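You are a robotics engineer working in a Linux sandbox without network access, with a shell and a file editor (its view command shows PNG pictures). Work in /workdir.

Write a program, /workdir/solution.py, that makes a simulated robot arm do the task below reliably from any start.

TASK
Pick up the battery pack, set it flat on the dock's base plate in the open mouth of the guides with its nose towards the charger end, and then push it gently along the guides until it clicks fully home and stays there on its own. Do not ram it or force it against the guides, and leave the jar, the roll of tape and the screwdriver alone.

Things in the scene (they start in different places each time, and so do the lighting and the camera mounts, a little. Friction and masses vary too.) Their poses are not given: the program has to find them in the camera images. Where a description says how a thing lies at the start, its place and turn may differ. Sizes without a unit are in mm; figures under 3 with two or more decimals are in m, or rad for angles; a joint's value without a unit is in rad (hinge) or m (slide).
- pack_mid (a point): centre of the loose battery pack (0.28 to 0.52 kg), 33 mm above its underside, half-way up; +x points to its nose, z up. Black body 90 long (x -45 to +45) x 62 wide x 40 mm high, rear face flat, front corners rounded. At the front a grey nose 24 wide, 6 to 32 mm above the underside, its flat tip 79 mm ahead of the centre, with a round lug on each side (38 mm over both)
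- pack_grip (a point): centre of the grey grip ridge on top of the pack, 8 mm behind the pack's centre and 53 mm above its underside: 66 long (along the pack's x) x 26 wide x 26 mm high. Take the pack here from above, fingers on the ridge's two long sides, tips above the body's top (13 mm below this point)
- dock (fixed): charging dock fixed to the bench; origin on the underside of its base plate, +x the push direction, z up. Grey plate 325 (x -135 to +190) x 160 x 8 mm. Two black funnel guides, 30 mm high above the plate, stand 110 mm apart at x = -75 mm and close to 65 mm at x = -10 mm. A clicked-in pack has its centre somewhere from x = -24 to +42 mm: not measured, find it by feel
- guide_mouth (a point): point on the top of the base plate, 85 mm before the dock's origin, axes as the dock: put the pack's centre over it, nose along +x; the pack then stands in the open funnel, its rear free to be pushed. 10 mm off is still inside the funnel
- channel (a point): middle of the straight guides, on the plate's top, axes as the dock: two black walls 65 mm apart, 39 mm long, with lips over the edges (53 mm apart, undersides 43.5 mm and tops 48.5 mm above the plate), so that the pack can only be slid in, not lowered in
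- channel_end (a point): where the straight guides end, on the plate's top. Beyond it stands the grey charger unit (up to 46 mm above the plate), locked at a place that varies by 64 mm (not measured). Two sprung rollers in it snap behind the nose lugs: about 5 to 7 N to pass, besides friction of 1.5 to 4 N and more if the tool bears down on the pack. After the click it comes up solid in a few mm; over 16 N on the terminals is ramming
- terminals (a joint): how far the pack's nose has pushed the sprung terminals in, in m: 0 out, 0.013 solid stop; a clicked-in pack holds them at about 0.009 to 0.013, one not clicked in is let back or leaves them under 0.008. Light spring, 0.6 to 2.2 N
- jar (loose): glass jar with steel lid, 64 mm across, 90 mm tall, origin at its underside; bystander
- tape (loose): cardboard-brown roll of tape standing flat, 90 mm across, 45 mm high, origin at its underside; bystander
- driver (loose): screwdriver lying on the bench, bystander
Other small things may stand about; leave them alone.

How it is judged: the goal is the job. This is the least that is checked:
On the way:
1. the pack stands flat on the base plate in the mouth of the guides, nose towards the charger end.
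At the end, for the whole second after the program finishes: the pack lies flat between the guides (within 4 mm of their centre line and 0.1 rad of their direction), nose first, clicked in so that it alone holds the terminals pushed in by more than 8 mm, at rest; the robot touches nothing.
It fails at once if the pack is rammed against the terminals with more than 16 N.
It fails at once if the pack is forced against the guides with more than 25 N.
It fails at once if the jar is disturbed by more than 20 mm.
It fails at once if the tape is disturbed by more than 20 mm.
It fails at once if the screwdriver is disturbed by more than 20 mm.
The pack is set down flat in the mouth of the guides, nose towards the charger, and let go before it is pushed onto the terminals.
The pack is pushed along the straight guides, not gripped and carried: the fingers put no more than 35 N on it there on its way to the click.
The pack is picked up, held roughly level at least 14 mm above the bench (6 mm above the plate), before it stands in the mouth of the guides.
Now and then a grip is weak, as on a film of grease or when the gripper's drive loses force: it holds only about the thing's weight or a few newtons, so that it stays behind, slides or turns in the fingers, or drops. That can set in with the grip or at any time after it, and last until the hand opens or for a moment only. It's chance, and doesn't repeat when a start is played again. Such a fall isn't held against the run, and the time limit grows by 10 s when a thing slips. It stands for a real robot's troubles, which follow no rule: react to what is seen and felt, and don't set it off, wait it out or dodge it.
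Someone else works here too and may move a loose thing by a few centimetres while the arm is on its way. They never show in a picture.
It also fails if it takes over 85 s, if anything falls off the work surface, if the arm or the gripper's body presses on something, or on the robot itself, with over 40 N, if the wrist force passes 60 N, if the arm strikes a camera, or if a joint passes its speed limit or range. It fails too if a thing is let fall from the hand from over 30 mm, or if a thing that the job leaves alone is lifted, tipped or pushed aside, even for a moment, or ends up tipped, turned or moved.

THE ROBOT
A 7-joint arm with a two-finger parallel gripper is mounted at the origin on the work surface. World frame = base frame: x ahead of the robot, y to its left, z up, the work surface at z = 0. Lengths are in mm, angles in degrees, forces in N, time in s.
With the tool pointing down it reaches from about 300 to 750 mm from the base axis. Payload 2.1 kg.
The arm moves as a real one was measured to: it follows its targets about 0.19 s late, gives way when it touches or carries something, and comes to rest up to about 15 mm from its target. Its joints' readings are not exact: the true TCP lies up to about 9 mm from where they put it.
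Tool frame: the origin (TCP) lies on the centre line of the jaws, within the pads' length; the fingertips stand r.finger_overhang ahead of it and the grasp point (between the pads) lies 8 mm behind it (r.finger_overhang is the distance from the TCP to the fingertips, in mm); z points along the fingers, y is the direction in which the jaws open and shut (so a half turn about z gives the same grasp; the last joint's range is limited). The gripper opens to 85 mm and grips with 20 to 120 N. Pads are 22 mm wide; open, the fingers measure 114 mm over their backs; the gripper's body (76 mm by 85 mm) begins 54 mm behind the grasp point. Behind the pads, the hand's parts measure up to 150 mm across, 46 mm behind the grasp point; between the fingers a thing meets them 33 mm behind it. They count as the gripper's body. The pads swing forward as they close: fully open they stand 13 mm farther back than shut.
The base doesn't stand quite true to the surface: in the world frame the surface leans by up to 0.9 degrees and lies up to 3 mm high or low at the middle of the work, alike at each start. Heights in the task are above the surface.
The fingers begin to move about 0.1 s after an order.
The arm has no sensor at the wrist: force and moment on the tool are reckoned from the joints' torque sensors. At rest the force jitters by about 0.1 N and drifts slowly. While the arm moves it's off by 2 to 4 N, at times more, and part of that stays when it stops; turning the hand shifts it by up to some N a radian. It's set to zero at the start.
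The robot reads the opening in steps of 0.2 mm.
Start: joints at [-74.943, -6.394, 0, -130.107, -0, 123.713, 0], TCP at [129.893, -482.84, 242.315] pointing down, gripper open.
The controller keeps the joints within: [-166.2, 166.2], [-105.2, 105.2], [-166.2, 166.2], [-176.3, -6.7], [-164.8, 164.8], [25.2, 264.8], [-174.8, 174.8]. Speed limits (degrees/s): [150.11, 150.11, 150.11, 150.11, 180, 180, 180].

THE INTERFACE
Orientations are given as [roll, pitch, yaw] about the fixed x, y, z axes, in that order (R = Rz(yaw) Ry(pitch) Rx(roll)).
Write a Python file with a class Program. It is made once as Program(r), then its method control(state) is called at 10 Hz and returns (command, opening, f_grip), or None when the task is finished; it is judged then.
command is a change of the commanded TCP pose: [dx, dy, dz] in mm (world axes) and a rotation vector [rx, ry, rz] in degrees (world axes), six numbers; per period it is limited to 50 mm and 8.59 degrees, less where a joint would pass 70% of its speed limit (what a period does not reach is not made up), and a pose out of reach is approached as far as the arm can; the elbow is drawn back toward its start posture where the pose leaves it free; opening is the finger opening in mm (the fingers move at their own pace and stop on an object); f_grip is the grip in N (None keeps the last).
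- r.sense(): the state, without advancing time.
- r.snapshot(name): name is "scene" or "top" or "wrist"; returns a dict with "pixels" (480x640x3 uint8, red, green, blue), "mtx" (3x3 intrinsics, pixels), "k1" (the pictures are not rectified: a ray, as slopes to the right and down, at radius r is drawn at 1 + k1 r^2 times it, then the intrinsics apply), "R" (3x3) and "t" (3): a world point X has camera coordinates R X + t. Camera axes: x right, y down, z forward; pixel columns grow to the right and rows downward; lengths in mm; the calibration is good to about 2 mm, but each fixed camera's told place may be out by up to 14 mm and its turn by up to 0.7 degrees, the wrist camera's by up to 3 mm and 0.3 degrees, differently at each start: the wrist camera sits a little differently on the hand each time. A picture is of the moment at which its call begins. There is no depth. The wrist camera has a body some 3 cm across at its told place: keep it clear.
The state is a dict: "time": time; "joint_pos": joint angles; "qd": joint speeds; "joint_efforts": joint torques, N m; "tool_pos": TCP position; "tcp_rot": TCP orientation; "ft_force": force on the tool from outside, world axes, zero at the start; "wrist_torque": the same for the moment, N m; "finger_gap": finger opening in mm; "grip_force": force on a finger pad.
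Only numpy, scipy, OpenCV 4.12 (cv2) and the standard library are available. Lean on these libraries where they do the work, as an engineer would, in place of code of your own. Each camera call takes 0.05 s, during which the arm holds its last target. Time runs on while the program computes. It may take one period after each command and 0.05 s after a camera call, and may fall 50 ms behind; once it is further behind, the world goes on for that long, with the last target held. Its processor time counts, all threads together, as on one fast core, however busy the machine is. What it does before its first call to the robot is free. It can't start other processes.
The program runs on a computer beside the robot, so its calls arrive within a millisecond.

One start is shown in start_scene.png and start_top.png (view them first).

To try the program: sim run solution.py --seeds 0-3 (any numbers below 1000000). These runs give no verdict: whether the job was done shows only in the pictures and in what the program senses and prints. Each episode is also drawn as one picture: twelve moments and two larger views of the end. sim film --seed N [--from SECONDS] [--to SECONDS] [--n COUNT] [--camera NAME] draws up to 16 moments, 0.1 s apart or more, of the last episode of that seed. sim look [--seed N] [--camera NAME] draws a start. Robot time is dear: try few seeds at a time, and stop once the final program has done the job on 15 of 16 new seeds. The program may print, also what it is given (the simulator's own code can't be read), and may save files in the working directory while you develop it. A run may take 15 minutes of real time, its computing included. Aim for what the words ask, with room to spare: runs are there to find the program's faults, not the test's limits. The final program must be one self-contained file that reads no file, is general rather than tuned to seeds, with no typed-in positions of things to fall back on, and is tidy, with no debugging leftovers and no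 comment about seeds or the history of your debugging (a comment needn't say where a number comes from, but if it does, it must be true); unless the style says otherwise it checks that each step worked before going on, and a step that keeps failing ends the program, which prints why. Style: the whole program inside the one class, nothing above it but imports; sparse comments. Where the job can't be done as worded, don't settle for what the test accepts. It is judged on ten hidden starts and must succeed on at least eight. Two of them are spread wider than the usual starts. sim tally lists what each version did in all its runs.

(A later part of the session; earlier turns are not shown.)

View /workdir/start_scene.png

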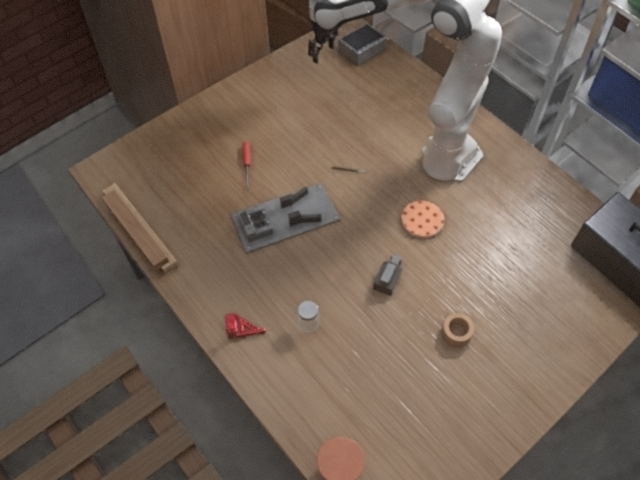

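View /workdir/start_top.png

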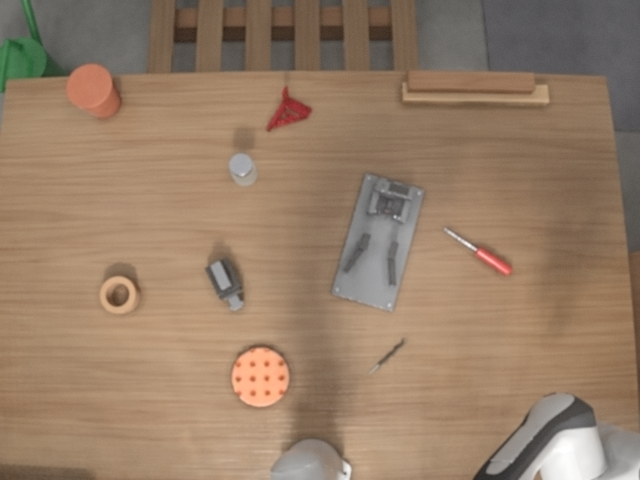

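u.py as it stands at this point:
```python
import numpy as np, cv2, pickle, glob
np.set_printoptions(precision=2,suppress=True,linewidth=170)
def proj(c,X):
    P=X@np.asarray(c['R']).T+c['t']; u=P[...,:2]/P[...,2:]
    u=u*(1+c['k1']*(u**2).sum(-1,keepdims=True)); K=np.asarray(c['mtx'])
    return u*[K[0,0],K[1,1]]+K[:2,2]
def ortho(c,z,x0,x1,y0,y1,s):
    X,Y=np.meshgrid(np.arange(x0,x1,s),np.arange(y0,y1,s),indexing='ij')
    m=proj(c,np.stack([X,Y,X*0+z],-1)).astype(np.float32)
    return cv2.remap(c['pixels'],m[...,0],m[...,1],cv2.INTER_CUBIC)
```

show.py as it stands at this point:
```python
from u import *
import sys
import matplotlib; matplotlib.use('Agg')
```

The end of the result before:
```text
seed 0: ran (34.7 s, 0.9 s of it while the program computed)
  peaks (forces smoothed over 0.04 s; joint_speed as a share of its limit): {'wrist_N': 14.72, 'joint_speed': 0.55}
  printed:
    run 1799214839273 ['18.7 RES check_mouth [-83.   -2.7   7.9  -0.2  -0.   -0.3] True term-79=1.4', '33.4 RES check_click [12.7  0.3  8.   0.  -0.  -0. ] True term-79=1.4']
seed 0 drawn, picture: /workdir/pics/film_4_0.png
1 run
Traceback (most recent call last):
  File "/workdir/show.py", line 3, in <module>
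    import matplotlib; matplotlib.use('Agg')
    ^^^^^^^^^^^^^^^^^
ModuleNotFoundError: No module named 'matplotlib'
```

```bash
cd /workdir; cat > show.py <<'E'
from u import *
import sys
def load(k):
    fs=sorted(glob.glob('d/run_*.pkl')); return pickle.load(open(fs[int(k)] if len(k)<5 else [f for f in fs if k in f][0],'rb'))
def push(D):
    out=[]
    for l in D['log']:
        if l['phase']!='push': continue
        Fi=np.linalg.inv(l['dock']); f=lambda p:Fi[:3,:3]@p[:3]+Fi[:3,3]
        out.append(np.r_[l['time'],f(l['hand']),f(l['target'])-f(l['hand']),Fi[:3,:3]@l['ft_force'],l['hand'][3:5],l['wrist_torque'][1]])
    return np.array(out)
def pics(D,name='m1.png'):
    o=[]
    for i,c in enumerate(D['ims']):
        im=c['pixels'].copy(); fs=[f for f in D['fits'] if f[0]==i]
        if fs:
            best={}
            for f in fs:
                if len(f[1]) not in best or f[4]>=best[len(f[1])][4]: best[len(f[1])]=f
            for f in best.values():
                for p in proj(c,f[1][:,:3]@f[3][:3,:3].T+f[3][:3,3]):
                    if 0<=p[0]<639 and 0<=p[1]<479: cv2.circle(im,(int(p[0]+.5),int(p[1]+.5)),1,(0,255,0),-1)
        im[c['rows'].astype(int).clip(0,479),np.arange(640)]=(255,255,0)
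        cv2.putText(im,'%d %s %.1f %s'%(i,c['phase'],c['st']['time'],[round(float(f[4]),2) for f in fs]),(5,20),0,.6,(255,255,255),2); o.append(im)
    o=o[-16:]; w=3 if len(o)<10 else 4
    o+=[o[0]*0]*(-len(o)%w)
    cv2.imwrite(name,np.vstack([np.hstack(o[k:k+w]) for k in range(0,len(o),w)])[...,::-1])
if __name__=='__main__':
    D=load(sys.argv[1]); print('\n'.join(D['txt'])); pics(D)
    if 'p' in sys.argv[2:]:
        for r in push(D): print(' '.join('%7.1f'%x for x in r))
    if 'z' in sys.argv[2:]:
        for l in D['log']:
            if l['phase'] in('pick','place','let_go'): print('%.1f'%l['time'],l['phase'],l['hand'].round(1),(l['ref']-l['hand']).round(1)[:3],(l['target']-l['hand']).round(1)[:3],l['ft_force'].round(1),round(l['finger_gap'],1),round(l['grip_force']))
E
python3 show.py -1 p
```

View /workdir/m1.png

View /workdir/pics/film_4_0.png

```text
0.0   fit 0 138 [ 640.5 -209.6    0.    -0.    -0.   -25.7] 1.0 hand [-130.4  564.1 -241.5   -0.1   -0.1   49.2] dock None
0.0 survey_dock [ 129.8 -482.5  241.2   -0.     0.1  -74.9] 85.491 [0. 0. 0.]
3.2   fit 1 138 [ 640.5 -218.9    0.3   -0.2   -0.8  -25. ] 1.0 hand [   3.2  -11.1 -171.    -0.7    0.1    1.3] dock [ 4.1 -8.5  0.3 -0.2 -0.8  0.7]
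3.2   fit 1 172 [ 640.1 -218.6   -0.3   -0.8   -1.5  -25. ] 0.99 hand [   2.7  -11.  -171.6   -1.3   -0.6    1.3] dock [ 3.6 -8.3 -0.3 -0.8 -1.5  0.7]
3.2 pick [ 639.6 -207.8  171.3    0.5   -0.9  -26.3] 85.077 [-3.8 -0.5 -0.4]
5.0   fit 2 135 [528.9  71.8  -3.2  -1.   -1.2  38.5] 0.93 hand [   2.6   -5.1 -148.7   -1.4   -2.2   -0.9] dock [-223.7  216.     5.7    0.6   -1.2   63.5]
6.3   fit 3 135 [527.8  72.5  -3.6  -1.3  -0.9  38.2] 0.87 hand [ -2.4  -0.1 -92.2  -1.6  -0.9  -0.3] dock [-225.   216.2    5.3    0.3   -0.9   63.3]
7.6   fit 4 135 [526.6  73.   -3.1  -1.2  -0.7  38.7] 0.82 hand [ -0.9   1.9 -53.8  -1.   -0.9   0.3] dock [-226.3  216.1    5.8    0.5   -0.7   63.8]
8.2   fit 5 135 [530.   71.6  -3.2  -1.2  -0.6  38. ] 0.83 hand [ -2.6   1.6 -54.9  -0.4  -0.2  -0.3] dock [-222.6  216.3    5.6    0.4   -0.6   63.1]
8.9   fit 6 135 [530.8  72.2   3.8  -1.3  -0.8  37.3] 0.83 hand [ -2.6   1.4 -54.8  -0.5  -0.3  -0.5] dock [-221.9  217.    12.6    0.3   -0.8   62.3]
8.9 place [533.   73.1  58.7  -0.9  -0.4  37.8] 24.839999999999996 [-6.  -5.1 -5.9]
13.1   fit 7 125 [ 567.  -182.1   59.9   -0.2   -0.3  -25.5] 0.96 hand [ -2.3   0.7 -54.5  -0.8   0.2  -0.7] dock [-80.1   1.3  62.3   0.6   1.1  -0.5]
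17.0 let_go [ 565.8 -184.2   61.2   -0.    -0.1  -24.4] 24.839999999999996 [-5.6  0.4  0.4]
17.9 check_mouth [ 577.5 -187.8   77.4    0.3   -2.2  -24.4] 56.096999999999994 [-3.5 -0.8 -0.4]
18.7   fit 8 172 [ 639.9 -218.     0.7   -0.9   -1.2  -24.9] 1.0 hand [  26.6   -3.9 -146.7   -1.4    1.2   -0. ] dock [-0.5  0.4  1.  -0.2  0.2  0.1]
18.7   fit 8 125 [ 563.4 -185.2    6.9   -1.1   -1.3  -25.3] 0.93 hand [ -56.2   -6.4 -136.9   -1.6    1.2   -0.4] dock [-83.   -2.7   7.9  -0.2  -0.   -0.3]
18.7 RES check_mouth [-83.   -2.7   7.9  -0.2  -0.   -0.3] True term-79=1.4
18.7 push [ 611.2 -201.7  146.1    0.5   -2.4  -24.9] 85.077 [-5.3 -0.1 -1.3]
32.4 check_click [ 596.4 -197.2   67.2    0.1  -10.5  -25. ] 0.0 [-4.6  0.1 -1.4]
33.4   fit 9 172 [ 638.  -218.7    0.2   -1.1   -1.1  -24.9] 0.95 hand [ -58.     2.3 -132.9    0.     0.2    0.5] dock [-1.5 -1.4 -0.5 -0.2  0.2  0. ]
33.4   fit 9 125 [ 649.5 -223.6    8.4   -1.1   -1.1  -24.9] 0.7 hand [ -45.3    2.7 -125.     0.     0.1    0.5] dock [12.7  0.3  8.   0.  -0.  -0. ]
33.4   fit 9 125 [ 643.5 -220.8    8.3   -1.1   -1.1  -25.1] 0.34 hand [ -51.9    2.6 -124.9    0.     0.2    0.4] dock [ 6.1  0.3  8.   0.   0.  -0.1]
33.4   fit 9 125 [ 638.6 -218.5    8.1   -1.1   -1.1  -25.1] 0.33 hand [ -57.2    2.6 -125.     0.     0.2    0.3] dock [ 0.7  0.3  8.   0.   0.  -0.2]
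33.4   fit 9 125 [ 628.4 -213.7    8.    -1.1   -1.1  -25. ] 0.23 hand [ -68.6    2.5 -124.9    0.     0.2    0.5] dock [-10.6   0.3   8.    0.    0.   -0.1]
33.4   fit 9 125 [ 624.8 -212.     7.8   -1.1   -1.1  -24.9] 0.21 hand [ -72.6    2.5 -124.9    0.     0.2    0.5] dock [-14.7   0.4   7.9   0.    0.    0. ]
33.4 RES check_click [12.7  0.3  8.   0.  -0.  -0. ] True term-79=1.4
   18.7   -29.7     0.3   146.1    -4.1    -1.0    -5.3    -4.8    -2.3    -1.3     0.5    -2.4     1.1
   18.9   -29.9     0.3   141.6   -18.6    -1.0    -5.6    -2.0    -2.7    -0.6     0.4    -2.1     0.6
   19.1   -30.6     0.4   140.6   -38.3    -1.0   -10.5    -1.5    -2.6     0.0     0.4    -2.0     0.5
   19.1   -34.4     0.4   136.7   -57.5    -0.8   -13.3    -1.6    -2.2     0.3     0.3    -1.8     0.6
   19.2   -42.4     0.4   128.9   -72.5    -0.7   -11.9    -1.4    -1.7     0.3     0.3    -2.4     0.5
   19.4   -56.9     0.2   119.4   -78.0    -0.4    -8.0    -2.3    -3.0    -1.7     0.2    -3.6     0.8
   19.4   -76.7    -0.1   110.6   -72.3     0.1    -3.3    -2.1    -1.7    -0.4     0.2    -5.0     0.6
   19.6   -99.4    -0.5   103.9   -55.3     0.5     1.7    -3.3    -1.5    -0.7     0.1    -6.4     0.8
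   19.6  -121.4    -0.5    99.3   -33.3     0.5     6.2    -4.2    -1.8     0.2     0.0    -7.7     0.9
   19.8  -139.1    -0.4    97.0   -15.6     0.4     8.5    -4.5    -1.9    -1.4     0.0    -8.4     1.0
   19.9  -149.5    -0.7    97.1    -7.3     0.9    10.2    -4.1    -2.4    -1.5     0.0    -8.8     1.0
   19.9  -153.2    -1.1    98.6    -4.7     1.7     9.9    -3.6    -2.3    -0.8     0.1    -9.1     0.9
   20.1  -153.7    -1.2   100.3    -4.8     2.0     3.3    -3.3    -1.5    -0.8     0.1    -9.4     0.9
   20.1  -154.0    -1.2   101.5    -5.0     2.3    -2.9    -3.1    -1.3    -0.9     0.1    -9.6     0.9
   20.2  -154.7    -1.2   101.3    -4.8     2.5    -7.7    -2.9    -1.8    -1.4     0.0    -9.9     0.9
   20.4  -156.4    -1.3    99.5    -3.0     2.8   -10.8    -2.7    -2.9    -0.8     0.0   -10.1     0.9
   20.4  -158.7    -1.4    97.0    -0.3     3.1   -13.4    -2.3    -2.1    -1.2    -0.0   -10.3     0.8
   20.6  -160.5    -1.3    93.9     2.2     3.3   -15.2    -1.9    -2.2    -0.8    -0.0   -10.3     0.7
   20.6  -161.3    -1.1    89.8     4.0     3.2   -16.2    -2.4    -1.9    -0.9    -0.0   -10.3     0.8
   20.8  -161.6    -0.8    84.9     5.3     3.1   -16.3    -3.6    -2.1     0.7     0.0   -10.3     0.9
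   20.9  -162.0    -0.6    79.4     6.9     2.9   -15.9    -3.1    -2.6     0.1     0.0   -10.2     0.9
   20.9  -162.6    -0.3    73.9     8.7     2.7   -15.4    -3.5    -1.9    -1.0     0.1   -10.2     1.0
   21.1  -163.1    -0.0    68.7    10.5     2.4   -15.2    -3.8    -2.7    -0.6     0.1   -10.1     1.0
   21.1  -162.8     0.3    63.8    11.4     2.0   -15.3    -3.3    -2.3    -0.1     0.1   -10.0     0.9
   21.2  -161.9     0.7    59.1    11.6     1.4   -15.7    -3.4    -2.3     0.4     0.1   -10.0     0.9
   21.4  -160.6     1.1    54.4    11.5     0.6   -13.4    -3.7    -2.3     0.6     0.1   -10.0     0.9
   21.4  -159.4     1.3    49.6    11.1     0.0   -11.0    -4.4    -1.1    -1.2     0.1   -10.0     1.1
   21.6  -158.2     1.1    45.0    10.4    -0.1    -8.5    -3.3    -1.5    -1.3     0.1    -9.9     0.9
   21.6  -157.0     0.6    41.4     9.2     0.2    -6.0    -3.5    -1.8    -1.4     0.1    -9.9     1.0
   21.8  -155.9     0.1    38.8     9.1     0.8    -3.6    -3.5    -0.6    -0.9     0.1    -9.9     0.9
   21.9  -155.1    -0.3    37.0     9.3     1.1    -1.5    -3.2    -1.3    -0.2     0.0    -9.9     0.8
   21.9  -154.5    -0.4    35.9     9.7     1.3    -0.1    -3.7    -1.8    -0.3    -0.0    -9.9     0.9
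   22.1  -153.6    -0.2    35.7     9.8     1.2     0.6    -4.2    -1.9    -0.1    -0.0   -10.0     1.0
   22.1  -152.3    -0.0    36.1     9.6     1.0     0.6    -3.8    -1.9    -0.9    -0.0   -10.1     1.0
   22.2  -151.0     0.1    36.7     9.2     0.8     0.2    -4.5    -2.1    -1.3    -0.0   -10.2     1.1
   22.4  -149.7     0.3    37.3     9.0     0.7    -0.3    -4.0    -1.8    -1.0     0.0   -10.3     1.0
   22.4  -148.5     0.3    37.7     8.7     0.5    -0.7    -3.9    -1.4    -0.9     0.0   -10.4     1.0
   22.6  -147.3     0.5    38.0     8.5     0.3    -1.0    -3.7    -2.0    -1.5     0.0   -10.5     1.0
   22.6  -146.1     0.6    38.1     8.3     0.0    -1.1    -3.7    -2.4    -1.6     0.0   -10.6     1.1
   22.8  -144.8     0.7    38.1     9.5    -0.3    -1.2    -3.4    -1.9    -2.0     0.0   -10.6     1.0
   22.9  -143.9     0.9    38.0    11.1    -0.5    -1.0    -6.5    -1.7     1.6     0.0   -10.7     1.5
   22.9  -143.5     0.9    38.1    13.2    -0.8    -1.2    -5.9    -1.7    -0.1     0.0   -10.7     1.5
   23.1  -142.4     1.0    38.1    14.6    -1.1    -1.2    -6.0    -3.0     0.5     0.0   -10.7     1.5
   23.1  -140.6     1.1    38.1    15.3    -1.4    -1.2    -5.7    -2.5    -0.6    -0.0   -10.6     1.5
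   23.2  -138.2     1.3    38.0    15.4    -1.8    -1.2    -6.7    -2.4     0.3    -0.1   -10.5     1.6
   23.4  -135.6     1.4    38.0    15.3    -2.2    -1.2    -6.1    -1.9    -0.2    -0.1   -10.4     1.5
   23.4  -133.0     1.5    38.0    15.2    -2.6    -1.2    -6.5    -2.0     0.1    -0.2   -10.3     1.6
   23.6  -130.4     1.6    38.0    15.1    -3.0    -1.2    -5.6    -2.2     0.4    -0.2   -10.2     1.4
   23.6  -127.9     1.6    37.9    15.1    -3.3    -1.2    -6.0    -3.5     0.2    -0.3   -10.2     1.6
   23.8  -125.4     1.3    37.9    15.1    -3.4    -1.1    -6.2    -2.6    -0.3    -0.3   -10.1     1.6
   23.9  -122.8     0.8    37.9    15.0    -3.0    -1.1    -5.6    -1.9    -0.6    -0.3   -10.1     1.4
   23.9  -120.2     0.1    37.8    14.9    -2.3    -1.0    -6.3    -1.5    -0.9    -0.3   -10.1     1.5
   24.1  -117.6    -0.6    37.8    14.8    -1.5    -0.9    -5.4    -1.6    -1.7    -0.4   -10.1     1.4
   24.1  -115.0    -1.3    37.7    14.7    -0.5    -0.8    -5.4    -1.4    -0.4    -0.4   -10.1     1.4
   24.2  -112.4    -1.9    37.7    14.7     0.4    -0.7    -4.9    -1.5     0.1    -0.3   -10.0     1.3
   24.4  -109.9    -2.3    37.6    14.6     1.2    -0.6    -4.6    -2.4     0.1    -0.3   -10.0     1.3
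   24.4  -107.5    -2.5    37.6    14.8     2.0    -0.5    -6.2    -3.2     0.1    -0.3   -10.0     1.6
   24.6  -105.1    -2.6    37.6    14.8     2.6    -0.4    -6.8    -1.4    -0.2    -0.3   -10.0     1.6
   24.6  -102.6    -2.3    37.5    14.8     2.8    -0.3    -7.2    -2.0     0.7    -0.3   -10.0     1.6
   24.8  -100.1    -2.0    37.5    14.8     2.8    -0.2    -7.5    -2.4    -0.7    -0.2   -10.0     1.8
   24.9   -97.6    -1.6    37.5    14.8     2.7    -0.1    -6.3    -2.6    -0.4    -0.2   -10.0     1.6
   24.9   -95.1    -1.2    37.4    14.8     2.6     0.1    -6.4    -2.5    -0.7    -0.1   -10.0     1.6
   25.1   -92.6    -0.8    37.4    14.8     2.3     0.2    -5.8    -2.7    -0.9    -0.1   -10.0     1.5
   25.1   -90.1    -0.5    37.4    14.8     2.1     0.3    -5.7    -2.0    -1.4    -0.1   -10.0     1.5
   25.2   -87.6    -0.2    37.3    14.8     1.9     0.5    -5.8    -2.9    -1.1    -0.1   -10.0     1.6
   25.4   -85.1    -0.1    37.3    14.8     1.8     0.6    -6.2    -1.8    -1.4    -0.1   -10.0     1.5
   25.4   -82.6     0.0    37.3    14.8     1.7     0.8    -5.4    -1.8    -1.0    -0.0   -10.0     1.4
   25.6   -80.1     0.1    37.3    14.8     1.6     0.9    -6.0    -2.7    -0.3    -0.0   -10.0     1.5
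   25.6   -77.6     0.1    37.2    14.9     1.6     1.1    -5.4    -2.2    -0.8    -0.0   -10.0     1.4
   25.8   -75.2     0.0    37.2    13.4     1.6     1.3    -5.9    -2.3    -0.0    -0.0   -10.0     1.4
   25.9   -72.7     0.0    37.2    11.9     1.6     1.5    -6.0    -2.4    -0.8    -0.0   -10.0     1.5
   25.9   -70.5     0.0    37.1    10.7     1.7     1.7    -5.0    -2.6    -0.2    -0.0   -10.0     1.4
   26.1   -68.9     0.0    37.1    10.2     1.7     1.9    -5.5    -2.0     0.2    -0.0   -10.0     1.3
   26.1   -67.8     0.0    37.1    10.0     1.7     2.0    -5.2    -2.5    -0.7    -0.0   -10.0     1.4
   26.2   -66.8     0.0    37.1     9.7     1.6     2.2    -5.5    -2.7    -1.2    -0.0   -10.0     1.5
   26.4   -65.9     0.0    37.1     9.4     1.6     2.4    -6.0    -2.9    -1.6    -0.0   -10.0     1.7
   26.4   -65.9    -0.0    37.1     9.9     1.7     2.5    -6.5    -3.2    -1.3    -0.0    -9.8     1.7
   26.6   -65.9    -0.0    37.1    10.5     1.7     2.7    -6.9    -3.3    -1.1    -0.0    -9.8     1.8
   26.6   -65.8    -0.0    37.1    11.1     1.7     2.8    -7.1    -3.4    -1.5    -0.0    -9.7     1.9
   26.8   -65.8    -0.0    37.1    11.6     1.7     2.9    -7.2    -3.5    -1.4    -0.0    -9.7     2.0
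   26.9   -65.8    -0.0    37.2    12.2     1.7     3.1    -7.5    -3.7    -1.3    -0.0    -9.7     2.0
   26.9   -65.7    -0.0    37.2    12.8     1.7     3.2    -7.8    -3.7    -1.3    -0.0    -9.6     2.1
   27.1   -65.7    -0.0    37.2    13.3     1.7     3.4    -8.0    -3.6    -1.3    -0.0    -9.6     2.1
   27.1   -65.7    -0.0    37.2    13.9     1.7     3.5    -8.1    -3.6    -1.3    -0.0    -9.6     2.2
   27.2   -65.7    -0.0    37.2    14.5     1.7     3.7    -8.4    -3.5    -1.2    -0.0    -9.6     2.2
   27.4   -65.6    -0.0    37.2    15.1     1.7     3.8    -8.6    -3.6    -1.3    -0.0    -9.6     2.3
   27.4   -65.6    -0.0    37.2    15.6     1.7     4.0    -8.8    -3.5    -1.1    -0.0    -9.6     2.3
   27.6   -65.6    -0.0    37.2    16.2     1.7     4.1    -9.1    -3.5    -1.1    -0.0    -9.6     2.4
   27.6   -65.6    -0.0    37.2    16.8     1.7     4.2    -9.3    -3.5    -1.1    -0.0    -9.6     2.5
   27.8   -65.5    -0.0    37.2    17.4     1.7     4.4    -9.5    -3.6    -1.1    -0.0    -9.6     2.5
   27.9   -65.5    -0.0    37.2    17.9     1.7     4.5    -9.9    -3.7    -1.0    -0.0    -9.6     2.6
   27.9   -65.5    -0.0    37.2    18.5     1.7     4.6   -10.2    -3.7    -0.8    -0.0    -9.6     2.7
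   28.1   -65.5    -0.0    37.2    19.1     1.7     4.8   -10.5    -3.7    -0.7    -0.0    -9.6     2.8
   28.1   -65.4     0.0    37.2    19.7     1.7     4.9   -10.8    -3.7    -0.7    -0.0    -9.6     2.8
   28.2   -65.4     0.0    37.2    20.2     1.6     5.0   -10.7    -3.6    -1.0    -0.0    -9.6     2.8
   28.4   -65.1     0.0    37.2    20.5     1.4     5.2   -10.3    -3.3    -0.8    -0.0    -9.7     2.7
   28.4   -64.6     0.1    37.2    20.6     1.2     5.3   -10.1    -2.8    -1.3     0.0    -9.7     2.6
   28.6   -63.9     0.2    37.2    20.6     1.0     5.5    -9.4    -3.2    -1.4     0.0    -9.7     2.5
   28.6   -63.0     0.2    37.2    20.3     0.8     5.6    -8.3    -1.8    -1.7     0.0    -9.8     2.2
   28.8   -61.8     0.2    37.2    19.6     0.7     5.8    -8.1    -1.5    -1.9     0.0    -9.9     2.0
   28.9   -59.9     0.1    37.2    18.3     0.8     5.9    -7.3    -1.3    -3.8     0.0   -10.0     1.9
   28.9   -57.4    -0.0    37.3    16.4     0.9     6.0    -5.8    -2.2    -3.0     0.0   -10.1     1.6
   29.1   -54.8     0.1    37.7    14.4     0.9     5.5    -5.2    -2.2    -3.1     0.0   -10.3     1.4
   29.1   -51.5     0.1    39.4    11.7     0.8     3.6    -3.9    -3.1    -1.9     0.1   -10.6     1.2
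   29.2   -48.5     0.1    41.5     9.4     0.8     0.8    -5.5    -2.4    -3.3     0.1   -10.9     1.7
   29.4   -48.7     0.1    40.9    10.1     0.8     0.8    -6.8    -2.2     0.7     0.1   -10.8     1.7
   29.4   -48.6     0.1    40.9    10.6     0.7     0.2    -7.1    -2.3    -0.3     0.1   -10.8     1.8
   29.6   -48.6     0.1    40.9    11.3     0.7    -0.4    -7.2    -2.2    -0.7     0.1   -10.8     1.8
   29.6   -48.6     0.0    40.9    11.8     0.8    -1.0    -7.4    -2.1    -0.7     0.1   -10.6     1.9
   29.8   -48.5     0.0    40.9    12.4     0.8    -1.6    -7.8    -1.6     0.2     0.0   -10.4     1.9
   29.9   -48.5    -0.0    41.0    12.9     0.8    -2.3    -8.4    -1.4     0.9     0.0   -10.2     2.0
   29.9   -48.4    -0.0    41.0    13.5     0.9    -2.9    -9.2    -1.5     1.6    -0.0   -10.1     2.1
   30.1   -48.1    -0.0    40.9    13.7     0.8    -3.5    -8.5    -2.2     2.0    -0.0   -10.0     2.1
   30.1   -47.4     0.1    40.9    13.7     0.8    -4.1    -8.8    -2.0     2.8    -0.0   -10.0     2.1
   30.2   -46.9     0.1    40.9    13.7     0.7    -4.6    -9.2    -2.0     3.1    -0.0   -10.0     2.1
   30.4   -46.3     0.1    40.9    13.7     0.6    -5.2    -8.8    -1.9     3.2    -0.0   -10.0     2.1
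   30.4   -46.2     0.1    40.9    14.2     0.6    -5.8    -9.2    -1.8     3.4    -0.0    -9.9     2.2
   30.6   -46.2     0.1    40.9    14.8     0.6    -6.4    -9.6    -2.0     4.2    -0.0    -9.9     2.3
   30.6   -46.2     0.1    40.9    15.4     0.6    -7.0   -10.2    -1.9     4.9    -0.0    -9.8     2.4
   30.8   -46.2     0.1    40.9    16.0     0.6    -7.5   -10.8    -1.9     5.7    -0.0    -9.8     2.5
   30.9   -46.1     0.1    40.9    16.5     0.5    -8.1   -11.0    -1.9     6.3    -0.0    -9.8     2.5
   30.9   -46.1     0.1    40.8    17.1     0.5    -8.7   -11.6    -2.1     6.9    -0.0    -9.8     2.6
   31.1   -46.1     0.1    40.8    17.7     0.5    -9.3   -11.9    -2.1     7.3    -0.0    -9.7     2.7
   31.1   -46.0     0.1    40.8    18.3     0.5    -9.8   -12.3    -2.1     7.9    -0.0    -9.7     2.8
   31.2   -46.0     0.1    40.8    18.8     0.5   -10.4   -12.6    -2.1     8.2    -0.0    -9.7     2.9
   31.4   -46.0     0.1    40.8    19.4     0.4   -11.0   -12.8    -2.1     8.5    -0.0    -9.7     2.8
   31.4   -46.0     0.1    40.8     5.3     0.5    -8.8   -13.4    -2.1     9.1    -0.0    -9.7     3.0
   31.6   -46.0     0.1    40.8    -1.4     0.5   -10.2   -13.7    -2.1     9.5    -0.0    -9.7     3.1
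   31.6   -46.4     0.1    40.5    -4.7     0.5   -10.6    -6.1    -1.7     3.4    -0.0    -9.7     1.4
   31.8   -47.1    -0.0    38.0    -5.1     0.4    -2.1    -3.0    -2.2     0.2    -0.0    -9.7     0.9
   31.9   -49.2    -0.1    33.6    -3.9     0.2    15.4    -2.1    -1.8    -0.5    -0.0    -9.7     0.7
   31.9   -51.8    -0.3    30.9    -2.0     0.1    34.7    -2.9    -2.0    -0.9    -0.0    -9.6     0.8
   32.0   -51.2    -0.3    32.4    -3.1    -0.2    49.7    -3.7    -2.1    -1.7     0.0    -9.7     1.0
   32.1   -48.5    -0.1    39.9    -6.2    -0.7    54.9    -5.6    -2.6    -4.2     0.1   -10.2     1.7
   32.2   -48.4    -0.4    51.4    -6.8    -0.5    48.9    -4.6    -2.1    -4.0     0.1   -10.2     1.4
```

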